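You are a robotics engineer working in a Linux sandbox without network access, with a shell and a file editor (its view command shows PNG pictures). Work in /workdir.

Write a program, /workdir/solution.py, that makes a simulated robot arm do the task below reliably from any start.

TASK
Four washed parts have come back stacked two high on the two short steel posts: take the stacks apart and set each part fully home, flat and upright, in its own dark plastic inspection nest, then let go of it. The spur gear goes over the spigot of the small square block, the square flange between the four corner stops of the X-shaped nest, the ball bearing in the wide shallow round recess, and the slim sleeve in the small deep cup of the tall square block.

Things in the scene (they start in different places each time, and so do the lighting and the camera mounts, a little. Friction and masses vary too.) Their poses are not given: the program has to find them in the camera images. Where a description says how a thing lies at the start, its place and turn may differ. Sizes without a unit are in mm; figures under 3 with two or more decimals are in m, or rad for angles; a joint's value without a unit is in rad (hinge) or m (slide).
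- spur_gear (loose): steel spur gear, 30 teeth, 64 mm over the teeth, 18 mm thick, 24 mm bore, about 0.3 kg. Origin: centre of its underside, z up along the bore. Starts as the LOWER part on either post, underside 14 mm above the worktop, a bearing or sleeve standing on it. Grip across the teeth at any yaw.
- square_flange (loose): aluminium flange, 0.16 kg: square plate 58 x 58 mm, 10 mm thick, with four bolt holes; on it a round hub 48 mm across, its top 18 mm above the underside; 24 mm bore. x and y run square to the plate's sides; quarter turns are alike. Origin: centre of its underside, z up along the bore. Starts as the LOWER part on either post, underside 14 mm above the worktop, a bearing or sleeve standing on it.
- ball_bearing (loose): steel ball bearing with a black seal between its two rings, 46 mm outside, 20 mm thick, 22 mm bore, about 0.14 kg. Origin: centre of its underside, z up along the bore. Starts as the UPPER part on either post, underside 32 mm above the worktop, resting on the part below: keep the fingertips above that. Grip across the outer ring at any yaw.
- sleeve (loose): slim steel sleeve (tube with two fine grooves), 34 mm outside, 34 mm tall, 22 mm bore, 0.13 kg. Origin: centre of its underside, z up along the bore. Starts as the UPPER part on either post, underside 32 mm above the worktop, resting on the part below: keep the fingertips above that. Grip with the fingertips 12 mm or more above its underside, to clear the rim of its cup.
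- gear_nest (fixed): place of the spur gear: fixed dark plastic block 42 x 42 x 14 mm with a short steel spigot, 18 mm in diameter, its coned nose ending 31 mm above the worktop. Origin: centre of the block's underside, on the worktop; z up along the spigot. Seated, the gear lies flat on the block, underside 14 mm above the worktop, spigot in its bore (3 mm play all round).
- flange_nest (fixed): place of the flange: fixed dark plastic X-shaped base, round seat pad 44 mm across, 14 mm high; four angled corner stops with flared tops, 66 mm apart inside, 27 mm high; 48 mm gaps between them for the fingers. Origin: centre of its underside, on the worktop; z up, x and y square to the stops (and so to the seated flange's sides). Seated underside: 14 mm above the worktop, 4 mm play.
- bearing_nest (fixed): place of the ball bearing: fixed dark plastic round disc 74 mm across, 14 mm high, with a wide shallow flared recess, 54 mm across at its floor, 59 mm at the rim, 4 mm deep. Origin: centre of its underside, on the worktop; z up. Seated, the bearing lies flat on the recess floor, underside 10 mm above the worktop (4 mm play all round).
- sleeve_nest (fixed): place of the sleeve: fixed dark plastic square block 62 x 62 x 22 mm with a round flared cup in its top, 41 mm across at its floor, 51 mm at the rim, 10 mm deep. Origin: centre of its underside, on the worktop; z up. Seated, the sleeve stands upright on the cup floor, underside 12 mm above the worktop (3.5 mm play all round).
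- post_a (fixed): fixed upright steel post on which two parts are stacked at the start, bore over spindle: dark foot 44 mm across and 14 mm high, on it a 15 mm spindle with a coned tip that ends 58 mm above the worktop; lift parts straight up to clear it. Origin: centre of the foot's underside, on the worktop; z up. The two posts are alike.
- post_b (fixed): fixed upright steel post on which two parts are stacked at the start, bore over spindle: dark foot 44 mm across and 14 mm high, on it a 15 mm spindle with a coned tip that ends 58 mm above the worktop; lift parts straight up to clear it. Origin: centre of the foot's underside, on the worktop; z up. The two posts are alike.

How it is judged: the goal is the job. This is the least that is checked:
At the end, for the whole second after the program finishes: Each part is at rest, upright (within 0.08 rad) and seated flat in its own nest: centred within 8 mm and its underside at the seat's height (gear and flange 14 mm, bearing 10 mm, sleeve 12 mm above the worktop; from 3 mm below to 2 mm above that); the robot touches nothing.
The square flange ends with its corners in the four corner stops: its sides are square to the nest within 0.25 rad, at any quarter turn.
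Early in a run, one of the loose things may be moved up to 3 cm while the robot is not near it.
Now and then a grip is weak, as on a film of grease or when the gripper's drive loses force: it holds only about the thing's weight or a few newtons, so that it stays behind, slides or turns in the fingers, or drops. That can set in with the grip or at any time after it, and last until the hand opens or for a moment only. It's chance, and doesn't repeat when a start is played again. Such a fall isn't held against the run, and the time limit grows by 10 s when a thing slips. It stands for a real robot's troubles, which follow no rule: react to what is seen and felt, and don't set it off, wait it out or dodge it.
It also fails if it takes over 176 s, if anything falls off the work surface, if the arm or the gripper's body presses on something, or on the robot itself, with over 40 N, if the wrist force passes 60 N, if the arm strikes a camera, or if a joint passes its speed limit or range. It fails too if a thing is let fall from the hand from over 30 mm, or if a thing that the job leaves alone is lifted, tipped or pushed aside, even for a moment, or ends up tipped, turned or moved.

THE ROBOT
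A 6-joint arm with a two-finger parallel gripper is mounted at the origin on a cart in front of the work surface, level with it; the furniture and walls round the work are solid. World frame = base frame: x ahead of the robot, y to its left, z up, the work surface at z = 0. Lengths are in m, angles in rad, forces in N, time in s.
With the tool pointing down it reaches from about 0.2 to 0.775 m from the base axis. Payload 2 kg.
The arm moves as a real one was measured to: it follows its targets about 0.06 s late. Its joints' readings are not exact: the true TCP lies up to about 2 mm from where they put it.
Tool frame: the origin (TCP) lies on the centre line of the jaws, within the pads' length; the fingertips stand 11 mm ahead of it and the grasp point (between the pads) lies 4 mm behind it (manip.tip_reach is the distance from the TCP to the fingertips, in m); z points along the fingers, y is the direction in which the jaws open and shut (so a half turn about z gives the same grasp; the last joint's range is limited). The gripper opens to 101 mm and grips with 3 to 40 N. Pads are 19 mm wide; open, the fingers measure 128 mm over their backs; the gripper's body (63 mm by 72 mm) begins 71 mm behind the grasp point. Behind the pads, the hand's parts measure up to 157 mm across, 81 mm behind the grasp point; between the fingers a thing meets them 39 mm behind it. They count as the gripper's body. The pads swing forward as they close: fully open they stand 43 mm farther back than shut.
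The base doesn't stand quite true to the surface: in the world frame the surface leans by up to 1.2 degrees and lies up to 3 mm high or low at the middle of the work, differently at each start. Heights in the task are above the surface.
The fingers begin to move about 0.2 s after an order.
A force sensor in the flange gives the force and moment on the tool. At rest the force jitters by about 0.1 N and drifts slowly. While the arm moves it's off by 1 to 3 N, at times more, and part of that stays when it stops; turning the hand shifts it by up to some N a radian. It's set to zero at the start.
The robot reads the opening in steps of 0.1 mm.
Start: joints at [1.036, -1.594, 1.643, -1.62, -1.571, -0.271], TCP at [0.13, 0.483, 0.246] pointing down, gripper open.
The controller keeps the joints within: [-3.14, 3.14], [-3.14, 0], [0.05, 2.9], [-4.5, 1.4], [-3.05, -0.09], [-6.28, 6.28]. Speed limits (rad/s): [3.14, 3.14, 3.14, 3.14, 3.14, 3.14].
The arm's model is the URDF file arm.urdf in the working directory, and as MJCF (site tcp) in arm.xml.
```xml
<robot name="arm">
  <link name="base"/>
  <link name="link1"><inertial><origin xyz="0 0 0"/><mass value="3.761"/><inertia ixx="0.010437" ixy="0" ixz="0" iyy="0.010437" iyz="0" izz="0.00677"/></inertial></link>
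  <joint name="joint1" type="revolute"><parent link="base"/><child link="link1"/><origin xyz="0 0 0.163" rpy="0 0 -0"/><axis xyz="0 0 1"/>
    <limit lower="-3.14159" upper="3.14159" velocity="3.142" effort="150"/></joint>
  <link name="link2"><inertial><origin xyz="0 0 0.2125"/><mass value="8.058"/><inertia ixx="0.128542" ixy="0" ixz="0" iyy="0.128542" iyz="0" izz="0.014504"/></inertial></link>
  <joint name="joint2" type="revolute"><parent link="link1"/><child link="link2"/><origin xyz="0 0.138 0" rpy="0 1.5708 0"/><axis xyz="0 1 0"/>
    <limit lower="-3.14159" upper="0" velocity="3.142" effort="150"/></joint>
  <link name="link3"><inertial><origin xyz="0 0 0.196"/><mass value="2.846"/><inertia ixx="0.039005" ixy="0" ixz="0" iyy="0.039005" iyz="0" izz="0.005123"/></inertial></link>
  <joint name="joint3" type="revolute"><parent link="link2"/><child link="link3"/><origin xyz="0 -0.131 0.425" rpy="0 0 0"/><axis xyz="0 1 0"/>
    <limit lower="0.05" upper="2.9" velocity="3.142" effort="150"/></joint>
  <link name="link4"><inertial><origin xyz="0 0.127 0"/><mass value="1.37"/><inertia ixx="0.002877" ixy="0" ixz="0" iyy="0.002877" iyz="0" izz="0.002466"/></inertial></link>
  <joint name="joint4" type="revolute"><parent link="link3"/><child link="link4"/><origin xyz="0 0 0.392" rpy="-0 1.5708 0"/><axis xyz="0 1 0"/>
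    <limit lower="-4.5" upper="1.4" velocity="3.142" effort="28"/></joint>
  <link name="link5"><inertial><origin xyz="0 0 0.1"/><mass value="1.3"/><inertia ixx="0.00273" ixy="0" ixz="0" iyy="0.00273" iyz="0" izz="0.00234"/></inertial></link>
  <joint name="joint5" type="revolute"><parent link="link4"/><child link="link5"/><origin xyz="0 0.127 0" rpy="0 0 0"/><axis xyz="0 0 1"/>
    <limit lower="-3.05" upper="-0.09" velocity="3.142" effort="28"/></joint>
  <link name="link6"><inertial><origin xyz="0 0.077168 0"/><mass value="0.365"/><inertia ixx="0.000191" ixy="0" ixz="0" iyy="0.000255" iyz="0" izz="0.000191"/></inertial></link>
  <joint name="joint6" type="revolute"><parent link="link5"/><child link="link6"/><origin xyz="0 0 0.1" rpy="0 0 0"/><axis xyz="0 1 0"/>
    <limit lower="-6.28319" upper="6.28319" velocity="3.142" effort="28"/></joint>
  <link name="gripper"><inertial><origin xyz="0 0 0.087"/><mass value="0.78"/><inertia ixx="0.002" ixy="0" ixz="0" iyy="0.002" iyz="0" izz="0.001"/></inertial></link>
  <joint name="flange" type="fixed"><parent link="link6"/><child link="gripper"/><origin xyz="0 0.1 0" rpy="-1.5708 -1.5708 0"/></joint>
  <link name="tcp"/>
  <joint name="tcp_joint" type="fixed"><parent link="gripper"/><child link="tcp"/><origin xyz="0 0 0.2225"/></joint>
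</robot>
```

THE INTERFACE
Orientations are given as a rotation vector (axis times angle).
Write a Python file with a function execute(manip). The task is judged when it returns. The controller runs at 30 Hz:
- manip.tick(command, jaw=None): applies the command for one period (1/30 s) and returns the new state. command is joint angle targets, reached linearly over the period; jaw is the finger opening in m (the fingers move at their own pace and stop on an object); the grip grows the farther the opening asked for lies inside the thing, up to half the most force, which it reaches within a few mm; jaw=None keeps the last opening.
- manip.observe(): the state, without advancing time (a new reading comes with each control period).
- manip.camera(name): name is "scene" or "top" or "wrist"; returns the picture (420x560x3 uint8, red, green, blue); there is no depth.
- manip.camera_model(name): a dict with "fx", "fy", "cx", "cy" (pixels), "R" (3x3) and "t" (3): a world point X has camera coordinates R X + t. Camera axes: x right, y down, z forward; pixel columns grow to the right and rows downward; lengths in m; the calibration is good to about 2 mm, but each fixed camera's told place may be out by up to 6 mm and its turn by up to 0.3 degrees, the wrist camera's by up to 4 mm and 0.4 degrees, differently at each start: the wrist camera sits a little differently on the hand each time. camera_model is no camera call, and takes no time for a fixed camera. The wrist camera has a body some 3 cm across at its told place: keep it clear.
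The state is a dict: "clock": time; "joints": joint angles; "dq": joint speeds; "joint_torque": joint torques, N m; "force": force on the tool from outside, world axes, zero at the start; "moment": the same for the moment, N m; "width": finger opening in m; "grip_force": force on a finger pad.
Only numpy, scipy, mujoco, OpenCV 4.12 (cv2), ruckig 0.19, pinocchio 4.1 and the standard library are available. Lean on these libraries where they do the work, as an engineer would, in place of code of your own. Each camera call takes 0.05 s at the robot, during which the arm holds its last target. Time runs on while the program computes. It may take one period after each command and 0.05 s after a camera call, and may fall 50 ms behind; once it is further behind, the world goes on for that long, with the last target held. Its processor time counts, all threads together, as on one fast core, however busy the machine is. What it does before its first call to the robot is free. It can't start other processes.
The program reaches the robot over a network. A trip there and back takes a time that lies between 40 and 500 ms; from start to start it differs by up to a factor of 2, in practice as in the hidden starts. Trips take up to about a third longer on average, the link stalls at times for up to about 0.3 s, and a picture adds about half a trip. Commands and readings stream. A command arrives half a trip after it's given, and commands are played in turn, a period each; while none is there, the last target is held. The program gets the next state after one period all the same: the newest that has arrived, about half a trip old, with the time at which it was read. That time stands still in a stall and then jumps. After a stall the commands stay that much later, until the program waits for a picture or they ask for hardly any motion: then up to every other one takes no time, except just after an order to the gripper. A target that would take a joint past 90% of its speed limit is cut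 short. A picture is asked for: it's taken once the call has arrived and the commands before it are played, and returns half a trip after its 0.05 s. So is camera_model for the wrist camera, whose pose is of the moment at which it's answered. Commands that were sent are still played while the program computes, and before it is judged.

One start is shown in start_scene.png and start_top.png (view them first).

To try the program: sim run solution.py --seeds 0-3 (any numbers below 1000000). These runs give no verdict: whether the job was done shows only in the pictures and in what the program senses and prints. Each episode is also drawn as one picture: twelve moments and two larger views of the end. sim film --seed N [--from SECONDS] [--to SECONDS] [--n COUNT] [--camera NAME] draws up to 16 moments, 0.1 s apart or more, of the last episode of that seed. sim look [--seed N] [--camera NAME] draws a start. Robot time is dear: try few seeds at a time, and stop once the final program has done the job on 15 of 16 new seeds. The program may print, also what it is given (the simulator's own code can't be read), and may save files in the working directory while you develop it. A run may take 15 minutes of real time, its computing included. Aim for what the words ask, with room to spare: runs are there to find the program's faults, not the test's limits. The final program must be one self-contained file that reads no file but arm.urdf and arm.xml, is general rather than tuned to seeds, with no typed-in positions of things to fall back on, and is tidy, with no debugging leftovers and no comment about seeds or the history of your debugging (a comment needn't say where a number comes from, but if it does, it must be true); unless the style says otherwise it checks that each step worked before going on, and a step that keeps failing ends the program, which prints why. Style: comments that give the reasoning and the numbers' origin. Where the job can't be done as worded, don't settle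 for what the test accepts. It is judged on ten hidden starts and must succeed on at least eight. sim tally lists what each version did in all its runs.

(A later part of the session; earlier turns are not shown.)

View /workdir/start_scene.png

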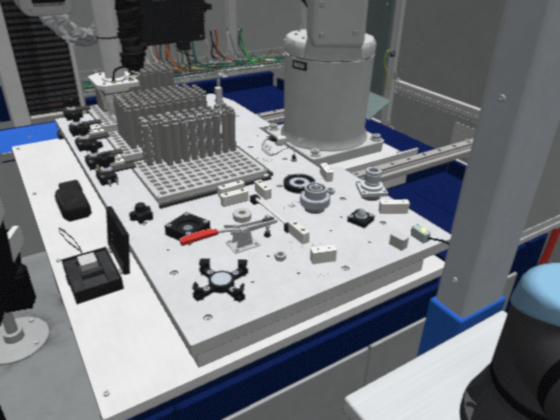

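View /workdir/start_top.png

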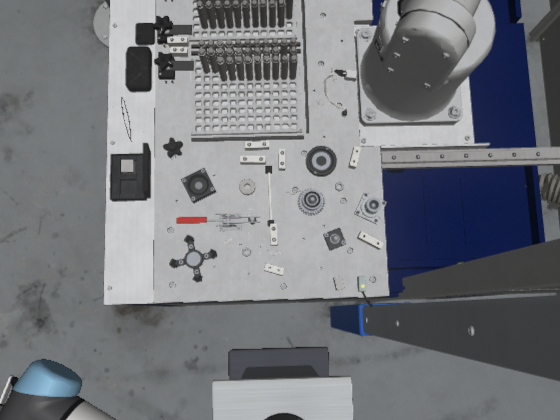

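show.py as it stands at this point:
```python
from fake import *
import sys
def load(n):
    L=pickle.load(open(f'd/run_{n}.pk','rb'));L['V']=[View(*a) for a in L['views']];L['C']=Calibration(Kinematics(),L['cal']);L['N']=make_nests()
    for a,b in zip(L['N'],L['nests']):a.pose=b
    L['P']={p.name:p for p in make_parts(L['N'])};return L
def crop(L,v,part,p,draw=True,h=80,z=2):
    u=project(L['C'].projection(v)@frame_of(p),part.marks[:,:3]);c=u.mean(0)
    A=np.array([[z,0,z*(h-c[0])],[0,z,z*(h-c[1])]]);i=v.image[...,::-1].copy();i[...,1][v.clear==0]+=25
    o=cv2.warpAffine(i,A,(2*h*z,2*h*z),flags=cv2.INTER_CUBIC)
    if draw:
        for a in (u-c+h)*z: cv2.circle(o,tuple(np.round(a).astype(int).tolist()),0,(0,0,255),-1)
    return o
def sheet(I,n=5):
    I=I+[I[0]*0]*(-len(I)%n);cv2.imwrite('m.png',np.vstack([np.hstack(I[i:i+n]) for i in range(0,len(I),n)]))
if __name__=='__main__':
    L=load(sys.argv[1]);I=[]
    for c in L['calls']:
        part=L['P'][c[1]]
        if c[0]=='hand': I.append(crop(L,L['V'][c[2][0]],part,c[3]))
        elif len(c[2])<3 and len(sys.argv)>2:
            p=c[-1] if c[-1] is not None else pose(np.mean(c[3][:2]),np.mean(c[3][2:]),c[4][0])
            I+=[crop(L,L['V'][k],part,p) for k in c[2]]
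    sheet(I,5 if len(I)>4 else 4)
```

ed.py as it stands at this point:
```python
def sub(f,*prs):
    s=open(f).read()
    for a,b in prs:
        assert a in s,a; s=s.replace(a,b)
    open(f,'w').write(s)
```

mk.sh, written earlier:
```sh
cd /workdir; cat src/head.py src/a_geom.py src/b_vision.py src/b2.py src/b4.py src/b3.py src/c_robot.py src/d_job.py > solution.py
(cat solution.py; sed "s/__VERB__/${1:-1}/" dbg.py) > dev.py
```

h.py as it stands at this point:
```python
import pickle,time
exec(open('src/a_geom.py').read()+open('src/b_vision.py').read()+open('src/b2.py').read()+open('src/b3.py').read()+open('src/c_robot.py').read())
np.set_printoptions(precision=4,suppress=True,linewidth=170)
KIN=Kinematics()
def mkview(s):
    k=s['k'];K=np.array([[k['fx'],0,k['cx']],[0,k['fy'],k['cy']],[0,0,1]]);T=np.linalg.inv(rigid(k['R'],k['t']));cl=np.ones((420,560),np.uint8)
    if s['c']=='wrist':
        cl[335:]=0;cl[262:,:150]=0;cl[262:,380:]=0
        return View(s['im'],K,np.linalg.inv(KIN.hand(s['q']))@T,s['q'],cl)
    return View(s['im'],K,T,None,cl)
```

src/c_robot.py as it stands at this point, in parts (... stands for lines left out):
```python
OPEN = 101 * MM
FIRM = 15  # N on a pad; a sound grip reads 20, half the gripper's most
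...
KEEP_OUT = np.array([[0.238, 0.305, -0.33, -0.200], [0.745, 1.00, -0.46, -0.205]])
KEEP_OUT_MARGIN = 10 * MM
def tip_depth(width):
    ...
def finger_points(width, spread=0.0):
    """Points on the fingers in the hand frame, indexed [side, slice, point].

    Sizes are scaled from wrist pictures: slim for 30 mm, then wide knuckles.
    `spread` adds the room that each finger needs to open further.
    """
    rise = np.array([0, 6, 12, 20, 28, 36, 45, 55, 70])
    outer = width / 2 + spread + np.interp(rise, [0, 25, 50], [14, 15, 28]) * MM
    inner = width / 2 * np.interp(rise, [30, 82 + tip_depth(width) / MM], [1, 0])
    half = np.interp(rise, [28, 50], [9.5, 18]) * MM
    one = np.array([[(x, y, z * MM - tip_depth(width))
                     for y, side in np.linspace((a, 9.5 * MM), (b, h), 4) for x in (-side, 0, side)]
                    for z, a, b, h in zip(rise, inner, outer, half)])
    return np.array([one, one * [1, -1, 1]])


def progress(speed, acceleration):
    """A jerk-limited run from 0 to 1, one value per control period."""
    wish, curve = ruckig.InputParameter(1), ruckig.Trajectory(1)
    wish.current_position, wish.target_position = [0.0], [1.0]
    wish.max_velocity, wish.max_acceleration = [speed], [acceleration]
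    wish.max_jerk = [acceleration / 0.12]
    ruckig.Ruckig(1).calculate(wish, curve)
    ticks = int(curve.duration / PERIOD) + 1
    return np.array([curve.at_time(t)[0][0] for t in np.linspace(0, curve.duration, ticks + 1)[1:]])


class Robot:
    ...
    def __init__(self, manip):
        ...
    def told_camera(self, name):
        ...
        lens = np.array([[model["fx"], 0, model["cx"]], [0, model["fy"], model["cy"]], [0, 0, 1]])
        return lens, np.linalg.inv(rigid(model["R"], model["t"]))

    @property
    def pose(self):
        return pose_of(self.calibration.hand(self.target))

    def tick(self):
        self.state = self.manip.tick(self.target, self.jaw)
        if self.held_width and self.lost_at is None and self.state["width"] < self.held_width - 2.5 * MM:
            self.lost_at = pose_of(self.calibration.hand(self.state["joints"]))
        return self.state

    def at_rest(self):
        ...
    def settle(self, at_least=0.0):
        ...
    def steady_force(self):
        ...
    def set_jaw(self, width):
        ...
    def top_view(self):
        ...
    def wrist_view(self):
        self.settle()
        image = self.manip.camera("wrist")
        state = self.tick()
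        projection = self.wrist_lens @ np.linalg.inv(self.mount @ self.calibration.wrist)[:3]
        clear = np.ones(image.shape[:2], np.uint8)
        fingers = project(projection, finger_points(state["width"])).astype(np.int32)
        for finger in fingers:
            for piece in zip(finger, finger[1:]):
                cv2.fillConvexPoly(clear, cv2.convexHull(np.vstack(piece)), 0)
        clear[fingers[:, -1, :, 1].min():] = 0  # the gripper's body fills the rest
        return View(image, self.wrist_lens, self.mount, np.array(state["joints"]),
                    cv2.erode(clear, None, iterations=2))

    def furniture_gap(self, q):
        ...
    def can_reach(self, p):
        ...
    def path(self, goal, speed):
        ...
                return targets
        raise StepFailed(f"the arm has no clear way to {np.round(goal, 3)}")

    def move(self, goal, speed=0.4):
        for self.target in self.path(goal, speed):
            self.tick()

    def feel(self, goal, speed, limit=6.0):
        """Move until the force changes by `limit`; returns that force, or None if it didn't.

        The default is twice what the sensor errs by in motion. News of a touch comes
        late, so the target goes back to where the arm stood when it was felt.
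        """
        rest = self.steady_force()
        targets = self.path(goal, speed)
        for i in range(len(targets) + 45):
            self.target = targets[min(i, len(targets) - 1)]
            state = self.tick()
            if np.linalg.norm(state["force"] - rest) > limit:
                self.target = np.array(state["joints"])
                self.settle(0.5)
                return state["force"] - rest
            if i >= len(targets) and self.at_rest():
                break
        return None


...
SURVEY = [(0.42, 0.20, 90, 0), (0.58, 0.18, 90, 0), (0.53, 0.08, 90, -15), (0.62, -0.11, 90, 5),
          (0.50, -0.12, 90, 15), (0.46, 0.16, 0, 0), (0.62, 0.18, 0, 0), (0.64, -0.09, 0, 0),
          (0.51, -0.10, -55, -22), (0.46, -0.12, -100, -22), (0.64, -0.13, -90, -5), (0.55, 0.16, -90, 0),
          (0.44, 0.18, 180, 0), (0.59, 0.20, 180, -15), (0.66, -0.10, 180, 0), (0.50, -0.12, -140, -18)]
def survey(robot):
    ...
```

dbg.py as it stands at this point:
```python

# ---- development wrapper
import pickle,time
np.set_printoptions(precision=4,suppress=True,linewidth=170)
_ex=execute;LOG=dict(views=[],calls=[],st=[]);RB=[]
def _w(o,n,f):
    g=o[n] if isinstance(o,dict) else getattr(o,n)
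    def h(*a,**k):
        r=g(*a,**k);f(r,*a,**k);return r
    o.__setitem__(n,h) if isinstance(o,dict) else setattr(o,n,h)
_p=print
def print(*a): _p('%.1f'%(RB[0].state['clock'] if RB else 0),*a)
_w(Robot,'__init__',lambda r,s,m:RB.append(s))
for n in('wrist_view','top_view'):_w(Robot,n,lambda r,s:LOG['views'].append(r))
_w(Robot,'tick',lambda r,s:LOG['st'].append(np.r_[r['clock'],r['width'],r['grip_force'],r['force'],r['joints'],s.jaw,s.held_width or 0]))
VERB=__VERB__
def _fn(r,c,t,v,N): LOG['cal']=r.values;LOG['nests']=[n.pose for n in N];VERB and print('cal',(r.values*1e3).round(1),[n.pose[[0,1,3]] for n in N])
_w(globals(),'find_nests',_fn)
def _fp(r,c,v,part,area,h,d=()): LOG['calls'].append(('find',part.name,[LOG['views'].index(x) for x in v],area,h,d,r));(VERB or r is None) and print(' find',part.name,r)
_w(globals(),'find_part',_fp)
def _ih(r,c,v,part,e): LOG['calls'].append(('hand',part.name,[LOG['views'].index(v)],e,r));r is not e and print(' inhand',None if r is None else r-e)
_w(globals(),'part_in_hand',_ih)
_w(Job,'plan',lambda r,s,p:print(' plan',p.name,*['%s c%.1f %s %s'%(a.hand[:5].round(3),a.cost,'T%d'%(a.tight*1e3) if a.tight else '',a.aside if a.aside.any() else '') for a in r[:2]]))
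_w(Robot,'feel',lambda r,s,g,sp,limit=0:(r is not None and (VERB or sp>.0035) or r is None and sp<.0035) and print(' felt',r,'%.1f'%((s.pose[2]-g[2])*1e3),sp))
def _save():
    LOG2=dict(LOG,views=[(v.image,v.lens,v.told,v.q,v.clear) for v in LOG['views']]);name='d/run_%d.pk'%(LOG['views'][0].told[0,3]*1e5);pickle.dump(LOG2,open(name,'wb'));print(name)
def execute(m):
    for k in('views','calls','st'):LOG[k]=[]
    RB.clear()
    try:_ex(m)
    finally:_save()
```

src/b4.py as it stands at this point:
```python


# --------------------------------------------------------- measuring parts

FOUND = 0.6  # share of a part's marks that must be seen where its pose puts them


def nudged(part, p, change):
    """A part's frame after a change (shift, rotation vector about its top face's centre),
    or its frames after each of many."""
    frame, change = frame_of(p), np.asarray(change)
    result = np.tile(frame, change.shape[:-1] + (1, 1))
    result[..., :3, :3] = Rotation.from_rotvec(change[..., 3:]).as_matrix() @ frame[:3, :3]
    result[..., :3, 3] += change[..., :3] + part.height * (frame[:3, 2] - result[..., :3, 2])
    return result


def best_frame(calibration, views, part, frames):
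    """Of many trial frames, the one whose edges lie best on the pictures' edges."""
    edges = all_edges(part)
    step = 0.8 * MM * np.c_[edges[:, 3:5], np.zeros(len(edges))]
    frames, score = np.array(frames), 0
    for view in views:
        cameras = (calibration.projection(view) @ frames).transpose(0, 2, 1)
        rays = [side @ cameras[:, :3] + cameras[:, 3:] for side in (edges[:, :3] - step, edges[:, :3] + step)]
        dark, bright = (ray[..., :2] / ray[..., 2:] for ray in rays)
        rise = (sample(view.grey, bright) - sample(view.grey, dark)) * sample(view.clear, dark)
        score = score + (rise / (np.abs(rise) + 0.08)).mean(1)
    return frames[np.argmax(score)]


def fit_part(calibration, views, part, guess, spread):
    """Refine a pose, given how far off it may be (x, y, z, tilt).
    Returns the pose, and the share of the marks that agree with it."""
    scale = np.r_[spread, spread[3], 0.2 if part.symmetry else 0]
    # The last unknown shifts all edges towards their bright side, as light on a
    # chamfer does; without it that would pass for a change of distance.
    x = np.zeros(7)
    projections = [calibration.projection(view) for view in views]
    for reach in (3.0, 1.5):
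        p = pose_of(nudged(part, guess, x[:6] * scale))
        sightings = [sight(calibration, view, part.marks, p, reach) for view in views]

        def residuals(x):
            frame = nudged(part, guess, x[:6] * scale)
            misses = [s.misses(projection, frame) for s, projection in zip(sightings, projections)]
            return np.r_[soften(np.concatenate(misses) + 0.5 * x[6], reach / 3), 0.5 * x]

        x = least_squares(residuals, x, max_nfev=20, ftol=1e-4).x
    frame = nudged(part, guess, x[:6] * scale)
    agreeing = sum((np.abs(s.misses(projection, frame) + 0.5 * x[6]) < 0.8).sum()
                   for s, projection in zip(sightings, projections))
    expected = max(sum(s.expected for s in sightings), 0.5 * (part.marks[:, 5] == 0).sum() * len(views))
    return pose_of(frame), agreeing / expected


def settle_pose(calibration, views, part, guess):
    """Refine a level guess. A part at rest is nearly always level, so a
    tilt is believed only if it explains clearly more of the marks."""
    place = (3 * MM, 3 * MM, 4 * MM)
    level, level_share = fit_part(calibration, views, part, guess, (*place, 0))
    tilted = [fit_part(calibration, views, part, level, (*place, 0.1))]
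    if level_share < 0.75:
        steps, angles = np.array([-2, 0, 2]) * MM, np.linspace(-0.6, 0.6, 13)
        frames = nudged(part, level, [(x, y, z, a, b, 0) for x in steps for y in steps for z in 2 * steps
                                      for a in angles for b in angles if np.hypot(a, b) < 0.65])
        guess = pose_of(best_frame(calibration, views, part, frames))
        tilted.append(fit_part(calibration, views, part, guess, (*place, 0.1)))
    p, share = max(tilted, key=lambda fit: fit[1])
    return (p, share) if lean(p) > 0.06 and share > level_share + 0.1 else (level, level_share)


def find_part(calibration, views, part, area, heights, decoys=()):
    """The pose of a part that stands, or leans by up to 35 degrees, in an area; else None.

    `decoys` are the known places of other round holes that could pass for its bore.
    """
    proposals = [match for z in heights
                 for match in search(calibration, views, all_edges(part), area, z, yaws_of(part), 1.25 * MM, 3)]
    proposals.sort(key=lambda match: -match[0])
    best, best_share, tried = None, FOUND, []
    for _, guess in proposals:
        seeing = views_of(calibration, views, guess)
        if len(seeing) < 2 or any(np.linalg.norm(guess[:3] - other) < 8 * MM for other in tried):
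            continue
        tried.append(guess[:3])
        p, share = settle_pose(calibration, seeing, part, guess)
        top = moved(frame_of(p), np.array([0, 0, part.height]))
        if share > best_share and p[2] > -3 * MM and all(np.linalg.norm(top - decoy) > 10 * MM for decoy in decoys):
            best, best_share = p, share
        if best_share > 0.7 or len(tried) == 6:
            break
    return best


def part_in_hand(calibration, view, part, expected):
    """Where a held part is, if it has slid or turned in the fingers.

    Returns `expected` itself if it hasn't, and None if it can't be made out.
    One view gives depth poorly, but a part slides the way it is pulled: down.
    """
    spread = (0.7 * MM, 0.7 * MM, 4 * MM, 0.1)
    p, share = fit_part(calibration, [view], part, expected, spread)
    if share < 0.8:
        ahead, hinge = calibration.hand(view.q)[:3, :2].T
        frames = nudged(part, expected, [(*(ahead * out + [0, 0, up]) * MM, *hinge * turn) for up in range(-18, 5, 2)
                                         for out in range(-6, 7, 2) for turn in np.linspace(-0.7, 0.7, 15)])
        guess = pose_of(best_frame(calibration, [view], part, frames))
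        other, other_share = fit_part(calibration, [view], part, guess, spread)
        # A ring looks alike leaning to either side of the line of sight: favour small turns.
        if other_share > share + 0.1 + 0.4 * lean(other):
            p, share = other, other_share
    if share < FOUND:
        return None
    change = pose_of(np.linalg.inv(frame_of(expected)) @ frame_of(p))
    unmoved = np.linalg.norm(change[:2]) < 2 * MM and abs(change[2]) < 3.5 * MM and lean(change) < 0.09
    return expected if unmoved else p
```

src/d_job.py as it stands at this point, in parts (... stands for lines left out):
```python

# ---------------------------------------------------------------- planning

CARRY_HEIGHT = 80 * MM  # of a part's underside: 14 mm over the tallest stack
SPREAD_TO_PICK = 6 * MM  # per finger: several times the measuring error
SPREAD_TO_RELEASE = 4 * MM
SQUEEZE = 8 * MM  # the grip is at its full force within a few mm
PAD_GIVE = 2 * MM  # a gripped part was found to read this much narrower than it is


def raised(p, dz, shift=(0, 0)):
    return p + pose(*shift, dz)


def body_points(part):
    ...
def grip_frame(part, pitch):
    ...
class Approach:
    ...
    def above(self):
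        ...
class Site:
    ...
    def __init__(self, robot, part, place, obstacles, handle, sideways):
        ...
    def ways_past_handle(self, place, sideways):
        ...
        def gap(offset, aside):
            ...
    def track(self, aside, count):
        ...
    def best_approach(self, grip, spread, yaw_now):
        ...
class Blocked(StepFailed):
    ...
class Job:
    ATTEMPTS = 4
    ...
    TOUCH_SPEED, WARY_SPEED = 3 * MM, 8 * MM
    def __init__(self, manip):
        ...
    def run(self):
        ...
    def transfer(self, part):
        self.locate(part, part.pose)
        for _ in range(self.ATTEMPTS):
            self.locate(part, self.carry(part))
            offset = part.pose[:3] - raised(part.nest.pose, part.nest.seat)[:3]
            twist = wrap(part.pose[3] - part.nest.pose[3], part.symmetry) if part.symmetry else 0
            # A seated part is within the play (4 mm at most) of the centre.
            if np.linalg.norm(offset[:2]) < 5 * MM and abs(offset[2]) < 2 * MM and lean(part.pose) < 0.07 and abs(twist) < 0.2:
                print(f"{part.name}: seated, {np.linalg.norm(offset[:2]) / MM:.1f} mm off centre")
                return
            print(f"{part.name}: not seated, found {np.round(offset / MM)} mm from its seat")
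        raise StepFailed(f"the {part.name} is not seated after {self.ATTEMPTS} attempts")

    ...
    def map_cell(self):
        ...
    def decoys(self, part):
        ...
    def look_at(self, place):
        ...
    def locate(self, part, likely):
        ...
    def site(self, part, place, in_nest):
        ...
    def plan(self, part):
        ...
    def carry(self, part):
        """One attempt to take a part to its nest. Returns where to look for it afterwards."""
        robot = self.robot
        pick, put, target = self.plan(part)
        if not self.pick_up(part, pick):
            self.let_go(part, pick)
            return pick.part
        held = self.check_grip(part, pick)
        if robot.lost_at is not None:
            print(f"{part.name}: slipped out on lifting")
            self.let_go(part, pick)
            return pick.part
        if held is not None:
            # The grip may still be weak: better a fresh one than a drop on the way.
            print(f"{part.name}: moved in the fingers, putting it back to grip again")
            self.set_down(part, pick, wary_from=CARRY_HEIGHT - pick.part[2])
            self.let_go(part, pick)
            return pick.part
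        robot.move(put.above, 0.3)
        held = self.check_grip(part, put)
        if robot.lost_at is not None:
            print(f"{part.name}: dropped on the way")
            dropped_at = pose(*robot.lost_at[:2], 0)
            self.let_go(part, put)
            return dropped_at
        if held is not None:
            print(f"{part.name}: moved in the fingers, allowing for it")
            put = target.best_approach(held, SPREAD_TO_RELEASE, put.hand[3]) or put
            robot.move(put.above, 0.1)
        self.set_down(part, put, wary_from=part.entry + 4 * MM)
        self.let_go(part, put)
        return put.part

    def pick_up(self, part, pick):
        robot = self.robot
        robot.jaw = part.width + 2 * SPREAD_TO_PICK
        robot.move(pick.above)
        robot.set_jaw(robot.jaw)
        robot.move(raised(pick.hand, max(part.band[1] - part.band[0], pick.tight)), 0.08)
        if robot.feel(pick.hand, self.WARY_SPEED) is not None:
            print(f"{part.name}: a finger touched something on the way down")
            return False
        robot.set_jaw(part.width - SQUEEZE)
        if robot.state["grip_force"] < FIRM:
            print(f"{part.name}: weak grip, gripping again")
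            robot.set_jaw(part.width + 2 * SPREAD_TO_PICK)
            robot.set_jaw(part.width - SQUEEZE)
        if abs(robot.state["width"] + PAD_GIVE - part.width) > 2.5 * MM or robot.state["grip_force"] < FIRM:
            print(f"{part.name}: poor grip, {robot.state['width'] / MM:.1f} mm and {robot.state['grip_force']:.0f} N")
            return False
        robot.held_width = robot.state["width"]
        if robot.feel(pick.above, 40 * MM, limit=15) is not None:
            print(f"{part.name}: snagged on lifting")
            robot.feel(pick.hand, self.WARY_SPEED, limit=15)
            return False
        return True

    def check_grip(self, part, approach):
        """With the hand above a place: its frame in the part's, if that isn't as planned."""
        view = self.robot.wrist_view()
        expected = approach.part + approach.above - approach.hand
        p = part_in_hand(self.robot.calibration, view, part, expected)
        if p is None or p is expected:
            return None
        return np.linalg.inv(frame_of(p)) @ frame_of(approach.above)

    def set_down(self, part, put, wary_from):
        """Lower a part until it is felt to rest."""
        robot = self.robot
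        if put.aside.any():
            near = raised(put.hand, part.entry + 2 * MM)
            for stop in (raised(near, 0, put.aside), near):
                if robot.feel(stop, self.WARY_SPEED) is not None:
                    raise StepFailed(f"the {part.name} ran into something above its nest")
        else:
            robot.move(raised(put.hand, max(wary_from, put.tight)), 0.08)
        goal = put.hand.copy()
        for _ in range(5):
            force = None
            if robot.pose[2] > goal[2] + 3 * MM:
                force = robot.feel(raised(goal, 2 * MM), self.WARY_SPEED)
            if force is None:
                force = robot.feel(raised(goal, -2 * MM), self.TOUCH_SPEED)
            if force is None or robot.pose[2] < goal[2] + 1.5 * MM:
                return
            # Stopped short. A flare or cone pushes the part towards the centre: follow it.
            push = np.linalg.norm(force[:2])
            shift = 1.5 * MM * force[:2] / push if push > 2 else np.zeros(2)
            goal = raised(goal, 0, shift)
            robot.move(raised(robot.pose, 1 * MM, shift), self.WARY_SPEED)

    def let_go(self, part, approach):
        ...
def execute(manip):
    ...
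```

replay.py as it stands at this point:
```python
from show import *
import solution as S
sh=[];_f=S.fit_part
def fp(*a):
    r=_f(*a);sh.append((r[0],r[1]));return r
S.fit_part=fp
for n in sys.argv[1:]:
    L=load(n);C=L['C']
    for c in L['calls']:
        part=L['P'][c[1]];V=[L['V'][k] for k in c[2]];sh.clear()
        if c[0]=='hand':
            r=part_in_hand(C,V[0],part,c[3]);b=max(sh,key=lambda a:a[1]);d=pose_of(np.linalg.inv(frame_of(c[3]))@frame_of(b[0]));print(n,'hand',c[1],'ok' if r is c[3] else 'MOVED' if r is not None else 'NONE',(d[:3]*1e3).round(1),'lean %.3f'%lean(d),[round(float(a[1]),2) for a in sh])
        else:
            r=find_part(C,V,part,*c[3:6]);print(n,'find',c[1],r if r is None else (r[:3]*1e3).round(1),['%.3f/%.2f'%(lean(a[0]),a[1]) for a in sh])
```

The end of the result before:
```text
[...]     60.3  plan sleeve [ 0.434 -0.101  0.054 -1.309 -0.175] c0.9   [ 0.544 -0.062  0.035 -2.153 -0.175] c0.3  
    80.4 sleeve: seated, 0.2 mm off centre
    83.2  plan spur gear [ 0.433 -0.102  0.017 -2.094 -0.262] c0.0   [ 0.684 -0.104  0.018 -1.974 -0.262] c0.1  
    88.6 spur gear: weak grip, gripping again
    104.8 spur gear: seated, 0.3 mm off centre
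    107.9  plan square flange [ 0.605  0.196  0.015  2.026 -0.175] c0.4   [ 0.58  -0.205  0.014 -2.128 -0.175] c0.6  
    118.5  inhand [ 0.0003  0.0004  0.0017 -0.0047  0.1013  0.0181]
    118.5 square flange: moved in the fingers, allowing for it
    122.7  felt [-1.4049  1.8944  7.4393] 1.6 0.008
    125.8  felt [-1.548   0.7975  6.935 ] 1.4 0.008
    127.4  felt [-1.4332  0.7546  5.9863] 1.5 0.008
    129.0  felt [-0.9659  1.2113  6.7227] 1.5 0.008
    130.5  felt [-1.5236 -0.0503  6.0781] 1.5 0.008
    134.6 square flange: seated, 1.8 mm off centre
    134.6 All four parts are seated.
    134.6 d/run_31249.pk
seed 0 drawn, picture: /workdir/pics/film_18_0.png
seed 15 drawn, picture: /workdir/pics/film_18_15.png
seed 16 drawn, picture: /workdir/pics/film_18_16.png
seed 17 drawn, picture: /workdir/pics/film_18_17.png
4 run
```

```bash
cd /workdir; python3 -c "
from show import *
S=np.array(load(32184)['st'])
for a,b in((114,116.5),(124.8,127),(135.5,138)):
  for s in S[(S[:,0]>a)&(S[:,0]<b)][::3]:print(s[:6])
  print()
I=[]
for n in (32184,29672,29818,31249):
  L=load(n)
  I+=[crop(L,L['V'][c[2][0]],L['P'][c[1]],c[3],True,90,3) for c in L['calls'] if c[0]=='hand' and 'fla' in c[1]][-2:][:2 if n==31249 or n==32184 else 1]
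sheet(I,3)
"
```

View /workdir/m.png

```text
[114.0333   0.0574  22.9932  -7.3108  -7.7315   1.1617]
[114.1417   0.0574  23.0731  -7.3922  -7.6682   2.2181]
[114.2417   0.0578   8.8651  -6.7457  -7.8472   0.4587]
[114.3333   0.0578   7.166   -6.8468  -7.3493   0.6476]
[114.4167   0.0578   7.1186  -6.7524  -7.3938   0.8995]
[114.5417   0.0578   7.1131  -6.7516  -7.349    0.7572]
[114.6417   0.0578   7.0097  -6.6823  -7.2049  -0.7566]
[114.7333   0.0578   6.5908  -6.8275  -7.397   -0.4328]
[114.8417   0.0577   6.9765  -7.382   -7.4533  -1.309 ]
[114.9417   0.0575   7.1032  -6.9976  -7.0671  -0.9369]
[115.0083   0.0539   6.7764  -6.8732  -7.7239  11.9454]
[115.125    0.0499   0.      -7.389   -7.475   -1.3946]
[115.2333   0.0499   0.      -7.0085  -7.7749  -0.4844]
[115.3417   0.0499   0.      -7.4112  -7.8866  -0.2522]
[115.4333   0.0499   0.      -7.1533  -7.2804  -0.5334]
[115.5333   0.0499   0.      -7.6815  -8.3433  -0.2624]
[115.6417   0.0499   0.      -6.615   -7.6879  -0.5607]
[115.7333   0.0499   0.      -7.1652  -8.9039  -0.6702]
[115.8167   0.0499   0.      -7.688   -8.0426  -0.4395]
[115.9167   0.0499   0.      -6.9701  -7.5668  -1.1155]
[116.0417   0.0499   0.      -7.3872  -8.3081  -1.0097]
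[116.1333   0.0499   0.      -6.5381  -8.4444  -0.4187]
[116.1583   0.0499   0.      -7.624   -8.0791  -0.3744]
[116.1583   0.0499   0.      -7.624   -8.0791  -0.3744]
[116.425    0.0499   0.      -7.4449  -8.1687  -0.9018]

[124.8083   0.0574  23.0581  -7.4127  -7.685    1.7584]
[124.9      0.0574  23.0616  -7.5326  -7.656    1.6412]
[125.0083   0.0578   4.4471  -6.8637  -7.6889   0.5629]
[125.0917   0.0578   4.0671  -6.4539  -7.7667   0.2784]
[125.2      0.0578   4.0428  -6.8138  -8.1147   0.1534]
[125.3      0.0578   4.0409  -6.7578  -7.3839   0.7597]
[125.3917   0.0578   3.9568  -6.7083  -7.7902  -1.5315]
[125.5083   0.0578   3.4357  -7.0497  -7.444   -0.6553]
[125.6083   0.0578   4.0168  -7.1375  -7.367   -0.9091]
[125.7      0.0575   3.9299  -6.9301  -7.7918  -0.7248]
[125.7917   0.0501   0.      -7.0737  -7.5448  -0.351 ]
[125.9083   0.0499   0.      -8.2143  -7.5519  -1.4294]
[126.0083   0.0499   0.      -7.4258  -8.3806   0.0191]
[126.1083   0.0499   0.      -7.1623  -8.1927   0.3076]
[126.2083   0.0499   0.      -6.7879  -7.8214  -0.7946]
[126.3083   0.0499   0.      -5.9495  -8.4419  -0.2595]
[126.4      0.0499   0.      -7.9138  -7.345   -1.6759]
[126.5      0.0499   0.      -6.6082  -8.0436  -0.5369]
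[126.6083   0.0499   0.      -7.0406  -7.0695  -0.2932]
[126.7      0.0499   0.      -7.1916  -8.1207  -0.7202]
[126.8083   0.0499   0.      -7.2478  -7.5406  -1.0155]
[126.9083   0.0499   0.      -7.7775  -7.2913  -0.7744]

[135.5333   0.0574  23.0728  -7.0323  -7.4076   2.512 ]
[135.6333   0.0574  23.0725  -6.8913  -7.2645   2.1513]
[135.7167   0.0574  23.0726  -6.8329  -7.5115   2.142 ]
[135.825    0.0574  23.0725  -6.9571  -7.4977   1.9859]
[135.9083   0.0574  22.8068  -6.687   -7.6404  -0.7822]
[136.0333   0.0574  22.7855  -6.5846  -7.4047  -1.4593]
[136.1333   0.0574  22.7868  -7.5108  -7.7058  -2.3448]
[136.2      0.0574  22.7865  -6.8327  -8.2408  -1.6555]
[136.3333   0.0574  22.787   -6.9595  -7.9231  -2.4911]
[136.4333   0.0574  22.7904  -7.3985  -7.8586  -1.9923]
[136.5333   0.0574  22.7861  -7.3723  -7.5295  -1.4178]
[136.6333   0.0574  22.7853  -6.8288  -8.2148  -1.5038]
[136.7333   0.0574  22.7861  -7.3828  -8.1779  -1.7259]
[136.8167   0.0574  22.7854  -7.5486  -8.2247  -1.2534]
[136.9333   0.0574  22.7858  -6.6807  -8.2416  -2.9017]
[137.0333   0.0574  22.7859  -7.3758  -8.0739  -2.0082]
[137.1333   0.0574  22.786   -7.7202  -8.1553  -1.5561]
[137.2167   0.0574  22.7858  -6.2294  -7.7959  -2.3608]
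[137.3083   0.0574  22.7861  -7.9045  -7.7855  -2.1287]
[137.4333   0.0574  22.7861  -7.0976  -7.8241  -2.4303]
[137.525    0.0574  22.786   -6.8345  -8.2139  -1.4319]
[137.6333   0.0574  22.7853  -7.6115  -8.2884  -1.5815]
[137.725    0.0574  22.789   -7.2591  -8.0107  -1.8416]
```

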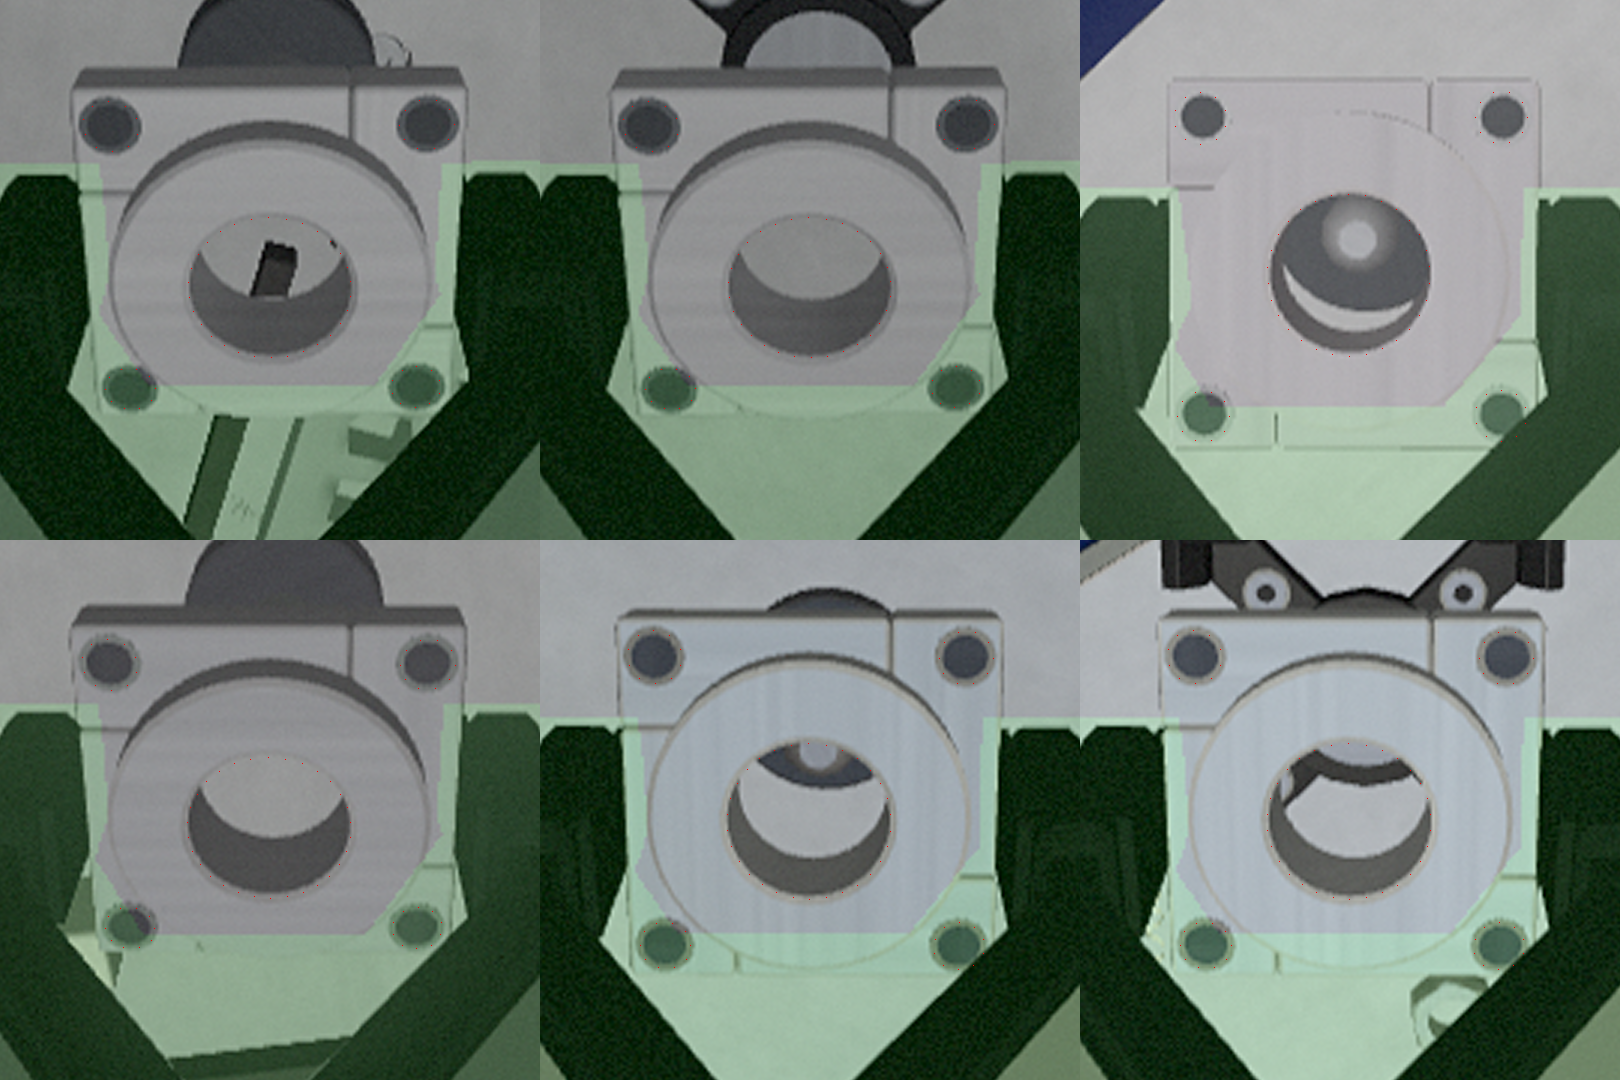

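```bash
cd /workdir; python3 - <<'E'
from ed import sub
sub('src/c_robot.py',('''        clear = np.ones(image.shape[:2], np.uint8)
        fingers = project(projection, finger_points(state["width"])).astype(np.int32)
        for finger in fingers:
            for piece in zip(finger, finger[1:]):
                cv2.fillConvexPoly(clear, cv2.convexHull(np.vstack(piece)), 0)
        clear[fingers[:, -1, :, 1].min():] = 0  # the gripper's body fills the rest
''',''),("cv2.erode(clear, None, iterations=2))","clear_of_hand(projection, state[\"width\"], image.shape[:2]))"),
('''def progress(''','''def clear_of_hand(projection, width, shape):
    """Mask of the wrist picture's pixels that the fingers and gripper don't hide."""
    clear = np.ones(shape, np.uint8)
    fingers = project(projection, finger_points(width)).astype(np.int32)
    for finger in fingers:
        for piece in zip(finger, finger[1:]):
            cv2.fillConvexPoly(clear, cv2.convexHull(np.vstack(piece)), 0)
    clear[int(fingers[:, -1, :, 1].mean()):] = 0  # the gripper's body fills the rest
    return cv2.erode(clear, None)


def progress('''),("np.linspace((a, 9.5 * MM), (b, h), 4)","np.linspace((a, 9.5 * MM if z < 30 else 5 * MM), (b, h), 4)\n                    "),("[30, 82 +","[34, 82 +"),
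("def feel(self, goal, speed, limit=6.0):","def feel(self, goal, speed, limit=6.0, while_firm=False):"),
("felt.\n        \"\"\"","felt.\n        With `while_firm`, a weakening grip ends the move as well.\n        \"\"\""),
('''            self.target = targets[min''','''            if while_firm and not self.firm:
                break
            self.target = targets[min'''),
('''    def tick(self):''','''    @property
    def firm(self):
        return self.state["grip_force"] > FIRM

    def tick(self):'''))
sub('dbg.py',("sp,limit=0","sp,limit=0,while_firm=0"))
s=open('src/b4.py').read()
i=s.index("    # The last unknown");j=s.index("def settle_pose")
s=s[:i]+'''    # Light on a chamfer shifts an edge towards its dark side, which would pass for
    # a change of distance. So each level of marks has a shift of its own to fit.
    levels = np.unique(part.marks[:, 2])
    x = np.zeros(6 + len(levels))
    projections = [calibration.projection(view) for view in views]

    def misses(x):
        frame = nudged(part, guess, x[:6] * scale)
        return np.concatenate([s.misses(projection, frame) + 0.5 * x[6 + np.searchsorted(levels, s.points[:, 2])]
                               for s, projection in zip(sightings, projections)])

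    for reach in (3.0, 2.0):
        p = pose_of(nudged(part, guess, x[:6] * scale))
        sightings = [sight(calibration, view, part.marks, p, reach) for view in views]
        x = least_squares(lambda x: np.r_[soften(misses(x), reach / 4), 0.5 * x], x, max_nfev=20, ftol=1e-4).x
    expected = max(sum(s.expected for s in sightings), 0.5 * (part.marks[:, 5] == 0).sum() * len(views))
    return pose_of(nudged(part, guess, x[:6] * scale)), (np.abs(misses(x)) < 0.8).sum() / expected


'''+s[j:]
i=s.index("    spread = (0.7 * MM")
s=s[:i]+'''    spread = (0.7 * MM, 0.7 * MM, 4 * MM)
    p, share = fit_part(calibration, [view], part, expected, (*spread, 0))
    guesses = [p]
    if share < 0.8:
        ahead, hinge = calibration.hand(view.q)[:3, :2].T
        frames = nudged(part, expected, [(*(ahead * out + [0, 0, up]) * MM, *hinge * turn) for up in range(-18, 5, 2)
                                         for out in range(-6, 7, 2) for turn in np.linspace(-0.7, 0.7, 15)])
        guesses.append(pose_of(best_frame(calibration, [view], part, frames)))
    # A ring looks alike leaning to either side of the line of sight: favour small turns.
    fits = [fit_part(calibration, [view], part, guess, (*spread, 0.1)) for guess in guesses]
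    other, other_share = max(fits, key=lambda fit: fit[1] - 0.3 * lean(fit[0]))
    if other_share - 0.3 * lean(other) > share + 0.1:
        p, share = other, other_share
'''+s[s.index("    if share < FOUND:\n        return None"):]
open('src/b4.py','w').write(s)
s=open('src/d_job.py').read()
i=s.index("        held = self.check_grip(part, pick)");j=s.index("        robot.move(put.above, 0.3)")
s=s[:i]+s[j:]
i=s.index("    def pick_up");j=s.index("    def check_grip")
s=s[:i]+'''    def pick_up(self, part, pick):
        """Grip and lift a part. If that fails, it is left resting and False is returned."""
        robot = self.robot
        opening = robot.jaw = part.width + 2 * SPREAD_TO_PICK
        robot.move(pick.above)
        robot.set_jaw(opening)
        robot.move(raised(pick.hand, max(part.band[1] - part.band[0], pick.tight)), 0.08)
        for _ in range(self.ATTEMPTS):
            if robot.feel(pick.hand, self.WARY_SPEED) is not None:
                print(f"{part.name}: a finger touched something on the way down")
                return False
            robot.set_jaw(part.width - SQUEEZE)
            if abs(robot.state["width"] + PAD_GIVE - part.width) > 2.5 * MM:
                print(f"{part.name}: the fingers stopped at {robot.state['width'] / MM:.1f} mm, which isn't its width")
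                return False
            robot.held_width = robot.state["width"]
            snag = robot.feel(pick.above, 50 * MM, limit=15, while_firm=True)  # 15 N: its weight shows too
            if snag is None and robot.firm and self.check_grip(part, pick) is None and robot.firm:
                return True
            print(f"{part.name}: " + ("the grip weakened or slipped" if snag is None else "snagged on lifting"))
            if robot.pose[2] > pick.hand[2] + 10 * MM:
                # The grip may still be weak: better a fresh one than a drop on the way.
                if robot.lost_at is None:
                    robot.feel(pick.hand, 1.5 * self.WARY_SPEED)
                return False
            robot.held_width = robot.lost_at = None  # it has hardly left its place: grip again
            robot.set_jaw(opening)
        return False

'''+s[j:]
open('src/d_job.py','w').write(s)
sub('src/d_job.py',("PAD_GIVE = 2 * MM  # a gripped part was found to read this much narrower than it is","PAD_GIVE = 1.2 * MM  # gripped parts were found to read 0.5 to 2 mm narrower than they are"),
("self.set_down(part, put, wary_from=part.entry + 4 * MM)","self.set_down(part, put)"),("put, wary_from):","put):"),("max(wary_from, put.tight)","max(part.entry + 4 * MM, put.tight)"),
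("robot.pose[2] < goal[2] + 1.5 * MM:","robot.pose[2] < goal[2] + 2 * MM:"),("for _ in range(5):\n            force","for _ in range(self.ATTEMPTS):\n            force"))
sub('replay.py',("            r=part_in_hand","            v=V[0];v.clear=clear_of_hand(v.lens@np.linalg.inv(v.told@C.wrist)[:3],part.width-.001,v.clear.shape)\n            r=part_in_hand"))
E
sh mk.sh 0; python3 replay.py 32184 29672 29818 31249 29558 | cut -c1-130
```

```text
32184 find ball bearing [654.5 161.7  31.6] ['0.000/0.99', '0.022/0.99']
32184 find sleeve [685.3 -93.6  31.5] ['0.000/0.82', '0.010/0.83']
32184 find ball bearing [654.4 161.6  32. ] ['0.000/0.99', '0.026/1.00']
32184 hand ball bearing ok [ 0.7 -0.1  0.7] lean 0.000 [0.9, 0.9]
32184 hand ball bearing ok [ 0.6 -0.1  0.6] lean 0.000 [1.0, 1.0]
32184 find ball bearing [ 495.  -114.7   10.6] ['0.000/1.00', '0.029/1.00']
32184 find sleeve [685.5 -93.5  31.3] ['0.000/0.92', '0.009/0.91']
32184 hand sleeve ok [ 0.1  0.2 -0.4] lean 0.006 [0.91, 0.92]
32184 hand sleeve ok [ 0.2  0.  -0. ] lean 0.000 [0.91, 0.91]
32184 find sleeve [590.5 -93.7  11. ] ['0.000/0.92', '0.007/0.93']
32184 find spur gear [654.4 161.8  13.3] ['0.000/0.86', '0.012/0.86']
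32184 hand spur gear ok [-2.   0.3 -0.7] lean 0.144 [0.92, 0.94]
32184 hand spur gear ok [ 0.2 -0.2 -0.5] lean 0.000 [0.93, 0.93]
32184 find spur gear [ 469.5 -217.5   13.5] ['0.000/0.77', '0.010/0.77']
32184 find square flange [685.4 -93.5  13.4] ['0.000/0.91', '0.008/0.91']
32184 hand square flange NONE [-0.1  0.  -1.2] lean 0.000 [0.15, 0.13, 0.13]
32184 find square flange [685.4 -93.4  13.4] ['0.000/0.90', '0.007/0.90']
32184 hand square flange NONE [-0.2  0.7 -1.3] lean 0.000 [0.15, 0.15, 0.12]
32184 find square flange [685.3 -93.3  13.4] ['0.000/0.89', '0.005/0.89']
32184 hand square flange ok [-0.6 -0.1 -1.1] lean 0.030 [0.79, 0.84, 0.82]
32184 hand square flange ok [-0.8  0.1 -1.3] lean 0.031 [0.8, 0.82]
32184 find square flange [402.1 228.1  13.1] ['0.000/0.95', '0.026/0.98']
29672 find ball bearing [576.7 -39.3  32.1] ['0.000/1.00', '0.029/1.00']
29672 find sleeve [ 454.9 -188.7   31.6] ['0.000/0.85', '0.008/0.88']
29672 find ball bearing [576.6 -39.3  32.2] ['0.000/1.00', '0.027/1.00']
29672 hand ball bearing ok [ 0.4 -0.2  1. ] lean 0.008 [0.94, 0.95]
29672 hand ball bearing ok [ 0.  -0.1  0.7] lean 0.000 [0.94, 0.94]
29672 find ball bearing [ 674.9 -178.1   10.3] ['0.000/1.00', '0.032/1.00']
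29672 find sleeve [ 455.  -188.7   31.8] ['0.000/0.95', '0.004/0.96']
29672 hand sleeve ok [-0.1 -0.  -1.2] lean 0.000 [1.0, 0.96]
29672 hand sleeve ok [-0.1 -0.  -1.1] lean 0.000 [0.85, 0.85]
29672 find sleeve [435.9 177.1  11.4] ['0.000/0.95', '0.001/0.94']
29672 find spur gear [576.6 -39.4  13.7] ['0.000/0.83', '0.009/0.83']
29672 hand spur gear ok [ 0.1 -0.3 -0.8] lean 0.000 [0.89, 0.89]
29672 hand spur gear ok [ 0.1 -0.3 -0.7] lean 0.000 [0.9, 0.89]
29672 find spur gear [480.4 -61.3  13.4] ['0.000/0.83', '0.015/0.83']
29672 find square flange [ 455.  -188.7   14.1] ['0.000/0.91', '0.016/0.91']
29672 hand square flange ok [ 0.1 -0.2 -0.7] lean 0.000 [1.0, 1.0]
29672 find square flange [ 455.  -188.6   14.4] ['0.000/0.91', '0.012/0.91']
29672 hand square flange ok [ 0.1 -0.2 -0.8] lean 0.000 [1.0, 1.0]
29672 find square flange [ 454.8 -188.2   14.4] ['0.000/0.92', '0.012/0.92']
29672 hand square flange ok [ 0.2 -0.2 -0.7] lean 0.000 [1.0, 1.0]
29672 find square flange [ 454.6 -187.9   14.4] ['0.000/0.92', '0.013/0.92']
29672 hand square flange ok [ 0.2 -0.2 -0.8] lean 0.000 [1.0, 1.0]
29818 find ball bearing [ 645.1 -102.3   32.2] ['0.000/1.00', '0.017/1.00']
29818 find sleeve [590.8 138.4  32. ] ['0.000/0.81', '0.005/0.81']
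29818 find ball bearing [ 645.  -102.4   32.6] ['0.000/1.00', '0.033/1.00']
29818 hand ball bearing ok [ 0.6 -0.1  0.6] lean 0.000 [0.92, 0.92]
29818 hand ball bearing ok [ 0.5 -0.1  0.8] lean 0.000 [0.94, 0.94]
29818 find ball bearing [432.5 -94.3   9.7] ['0.000/1.00', '0.024/1.00']
29818 find sleeve [590.9 138.5  32.1] ['0.000/0.95', '0.005/0.95']
29818 hand sleeve ok [-1.  -1.5 -1.5] lean 0.056 [0.71, 0.81, 0.78]
29818 hand sleeve ok [-0.2  0.  -1.1] lean 0.000 [0.9, 0.87]
29818 find sleeve [ 541.4 -184.8   11.4] ['0.000/0.93', '0.003/0.93']
29818 find spur gear [ 645.2 -102.2   13.9] ['0.000/0.77', '0.014/0.77']
29818 hand spur gear ok [ 0.5 -0.1 -0.4] lean 0.002 [0.73, 0.73, 0.74]
29818 hand spur gear ok [ 0.5  0.1 -0.3] lean 0.004 [0.72, 0.72, 0.73]
29818 find spur gear [576.8   4.2  13.7] ['0.000/0.76', '0.013/0.78']
29818 find square flange [590.8 138.5  14.6] ['0.000/0.90', '0.011/0.91']
29818 hand square flange ok [-0.1  0.1 -0.9] lean 0.000 [0.79, 0.77, 0.66]
29818 hand square flange ok [-0.1  0.1 -1. ] lean 0.000 [0.77, 0.74, 0.61]
29818 find square flange [409.9 189.8  13.7] ['0.000/0.83', '0.032/0.84']
31249 find ball bearing [605.7 195.2  32.1] ['0.000/0.99', '0.014/0.99']
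31249 find sleeve [ 433.9 -100.2   31.2] ['0.000/0.89', '0.008/0.87']
31249 find ball bearing [605.6 195.2  32.4] ['0.000/1.00', '0.036/1.00']
31249 hand ball bearing ok [ 0.6 -0.1 -0.5] lean 0.000 [0.91, 0.91]
31249 hand ball bearing ok [ 0.7 -0.  -0.3] lean 0.000 [0.96, 0.96]
31249 find ball bearing [475.4 230.1   9.7] ['0.000/1.00', '0.039/1.00']
31249 find sleeve [ 433.9 -100.5   30.8] ['0.000/0.98', '0.003/0.97']
31249 hand sleeve ok [-0.3 -0.  -1.3] lean 0.000 [0.89, 0.88]
31249 hand sleeve ok [ 0.1 -0.1 -0.1] lean 0.000 [0.98, 0.98]
31249 find sleeve [544.1 -61.5  11.1] ['0.000/0.97', '0.006/0.98']
31249 find spur gear [ 433.8 -100.4   13. ] ['0.000/0.81', '0.013/0.82']
31249 hand spur gear ok [ 0.6 -0.2 -0.1] lean 0.000 [0.99, 0.99]
31249 hand spur gear ok [ 0.6 -0.2 -0.3] lean 0.000 [0.96, 0.96]
31249 find spur gear [ 684.6 -102.7   13.6] ['0.000/0.84', '0.023/0.84']
31249 find square flange [605.9 195.3  14.2] ['0.000/0.89', '0.023/0.87']
31249 hand square flange ok [ 0.4  0.3 -1.9] lean 0.041 [0.71, 0.75, 0.75]
31249 hand square flange ok [ 0.  -0.1 -0.3] lean 0.012 [0.88, 0.9]
31249 find square flange [ 579.3 -203.1   13.6] ['0.000/0.95', '0.033/0.98']
29558 find ball bearing [418.3 -72.8  32.1] ['0.000/0.98', '0.035/0.98']
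29558 find sleeve [682.8 -98.   31.8] ['0.000/0.84', '0.007/0.77']
29558 find ball bearing [418.  -72.8  32.3] ['0.000/1.00', '0.029/1.00']
29558 hand ball bearing ok [ 0.7 -0.1  1.2] lean 0.000 [0.9, 0.9]
29558 hand ball bearing ok [ 0.7 -0.1  1.2] lean 0.000 [1.0, 1.0]
29558 find ball bearing [560.4 -54.1  10.3] ['0.000/1.00', '0.033/1.00']
29558 find sleeve [682.9 -98.   32.1] ['0.000/0.90', '0.009/0.91']
29558 hand sleeve ok [-0.1 -0.1 -0.4] lean 0.004 [0.88, 0.89]
29558 hand sleeve ok [-0.  -0.  -0.4] lean 0.000 [0.93, 0.93]
29558 find sleeve [433.5 217.2  11. ] ['0.000/0.97', '0.002/0.98']
29558 hand sleeve MOVED [3.4 0.2 1. ] lean 0.093 [0.61, 0.96, 0.96]
29558 hand sleeve MOVED [3.3 0.2 1. ] lean 0.092 [0.61, 0.96, 0.96]
29558 find sleeve [433.9 215.1  10.7] ['0.000/0.98', '0.001/0.98']
29558 hand sleeve MOVED [ 3.9 -0.   1.3] lean 0.111 [0.59, 0.96, 0.96]
29558 hand sleeve MOVED [3.9 0.  1.2] lean 0.110 [0.61, 0.98, 0.98]
29558 find sleeve [433.6 214.5  11.1] ['0.000/0.99', '0.001/0.99']
29558 hand sleeve MOVED [ 3.7 -0.1  1.2] lean 0.102 [0.57, 0.96, 0.96]
29558 hand sleeve MOVED [ 3.7 -0.1  1. ] lean 0.103 [0.6, 0.98, 0.98]
29558 find sleeve [433.6 214.7  11. ] ['0.000/0.97', '0.003/0.97']
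```

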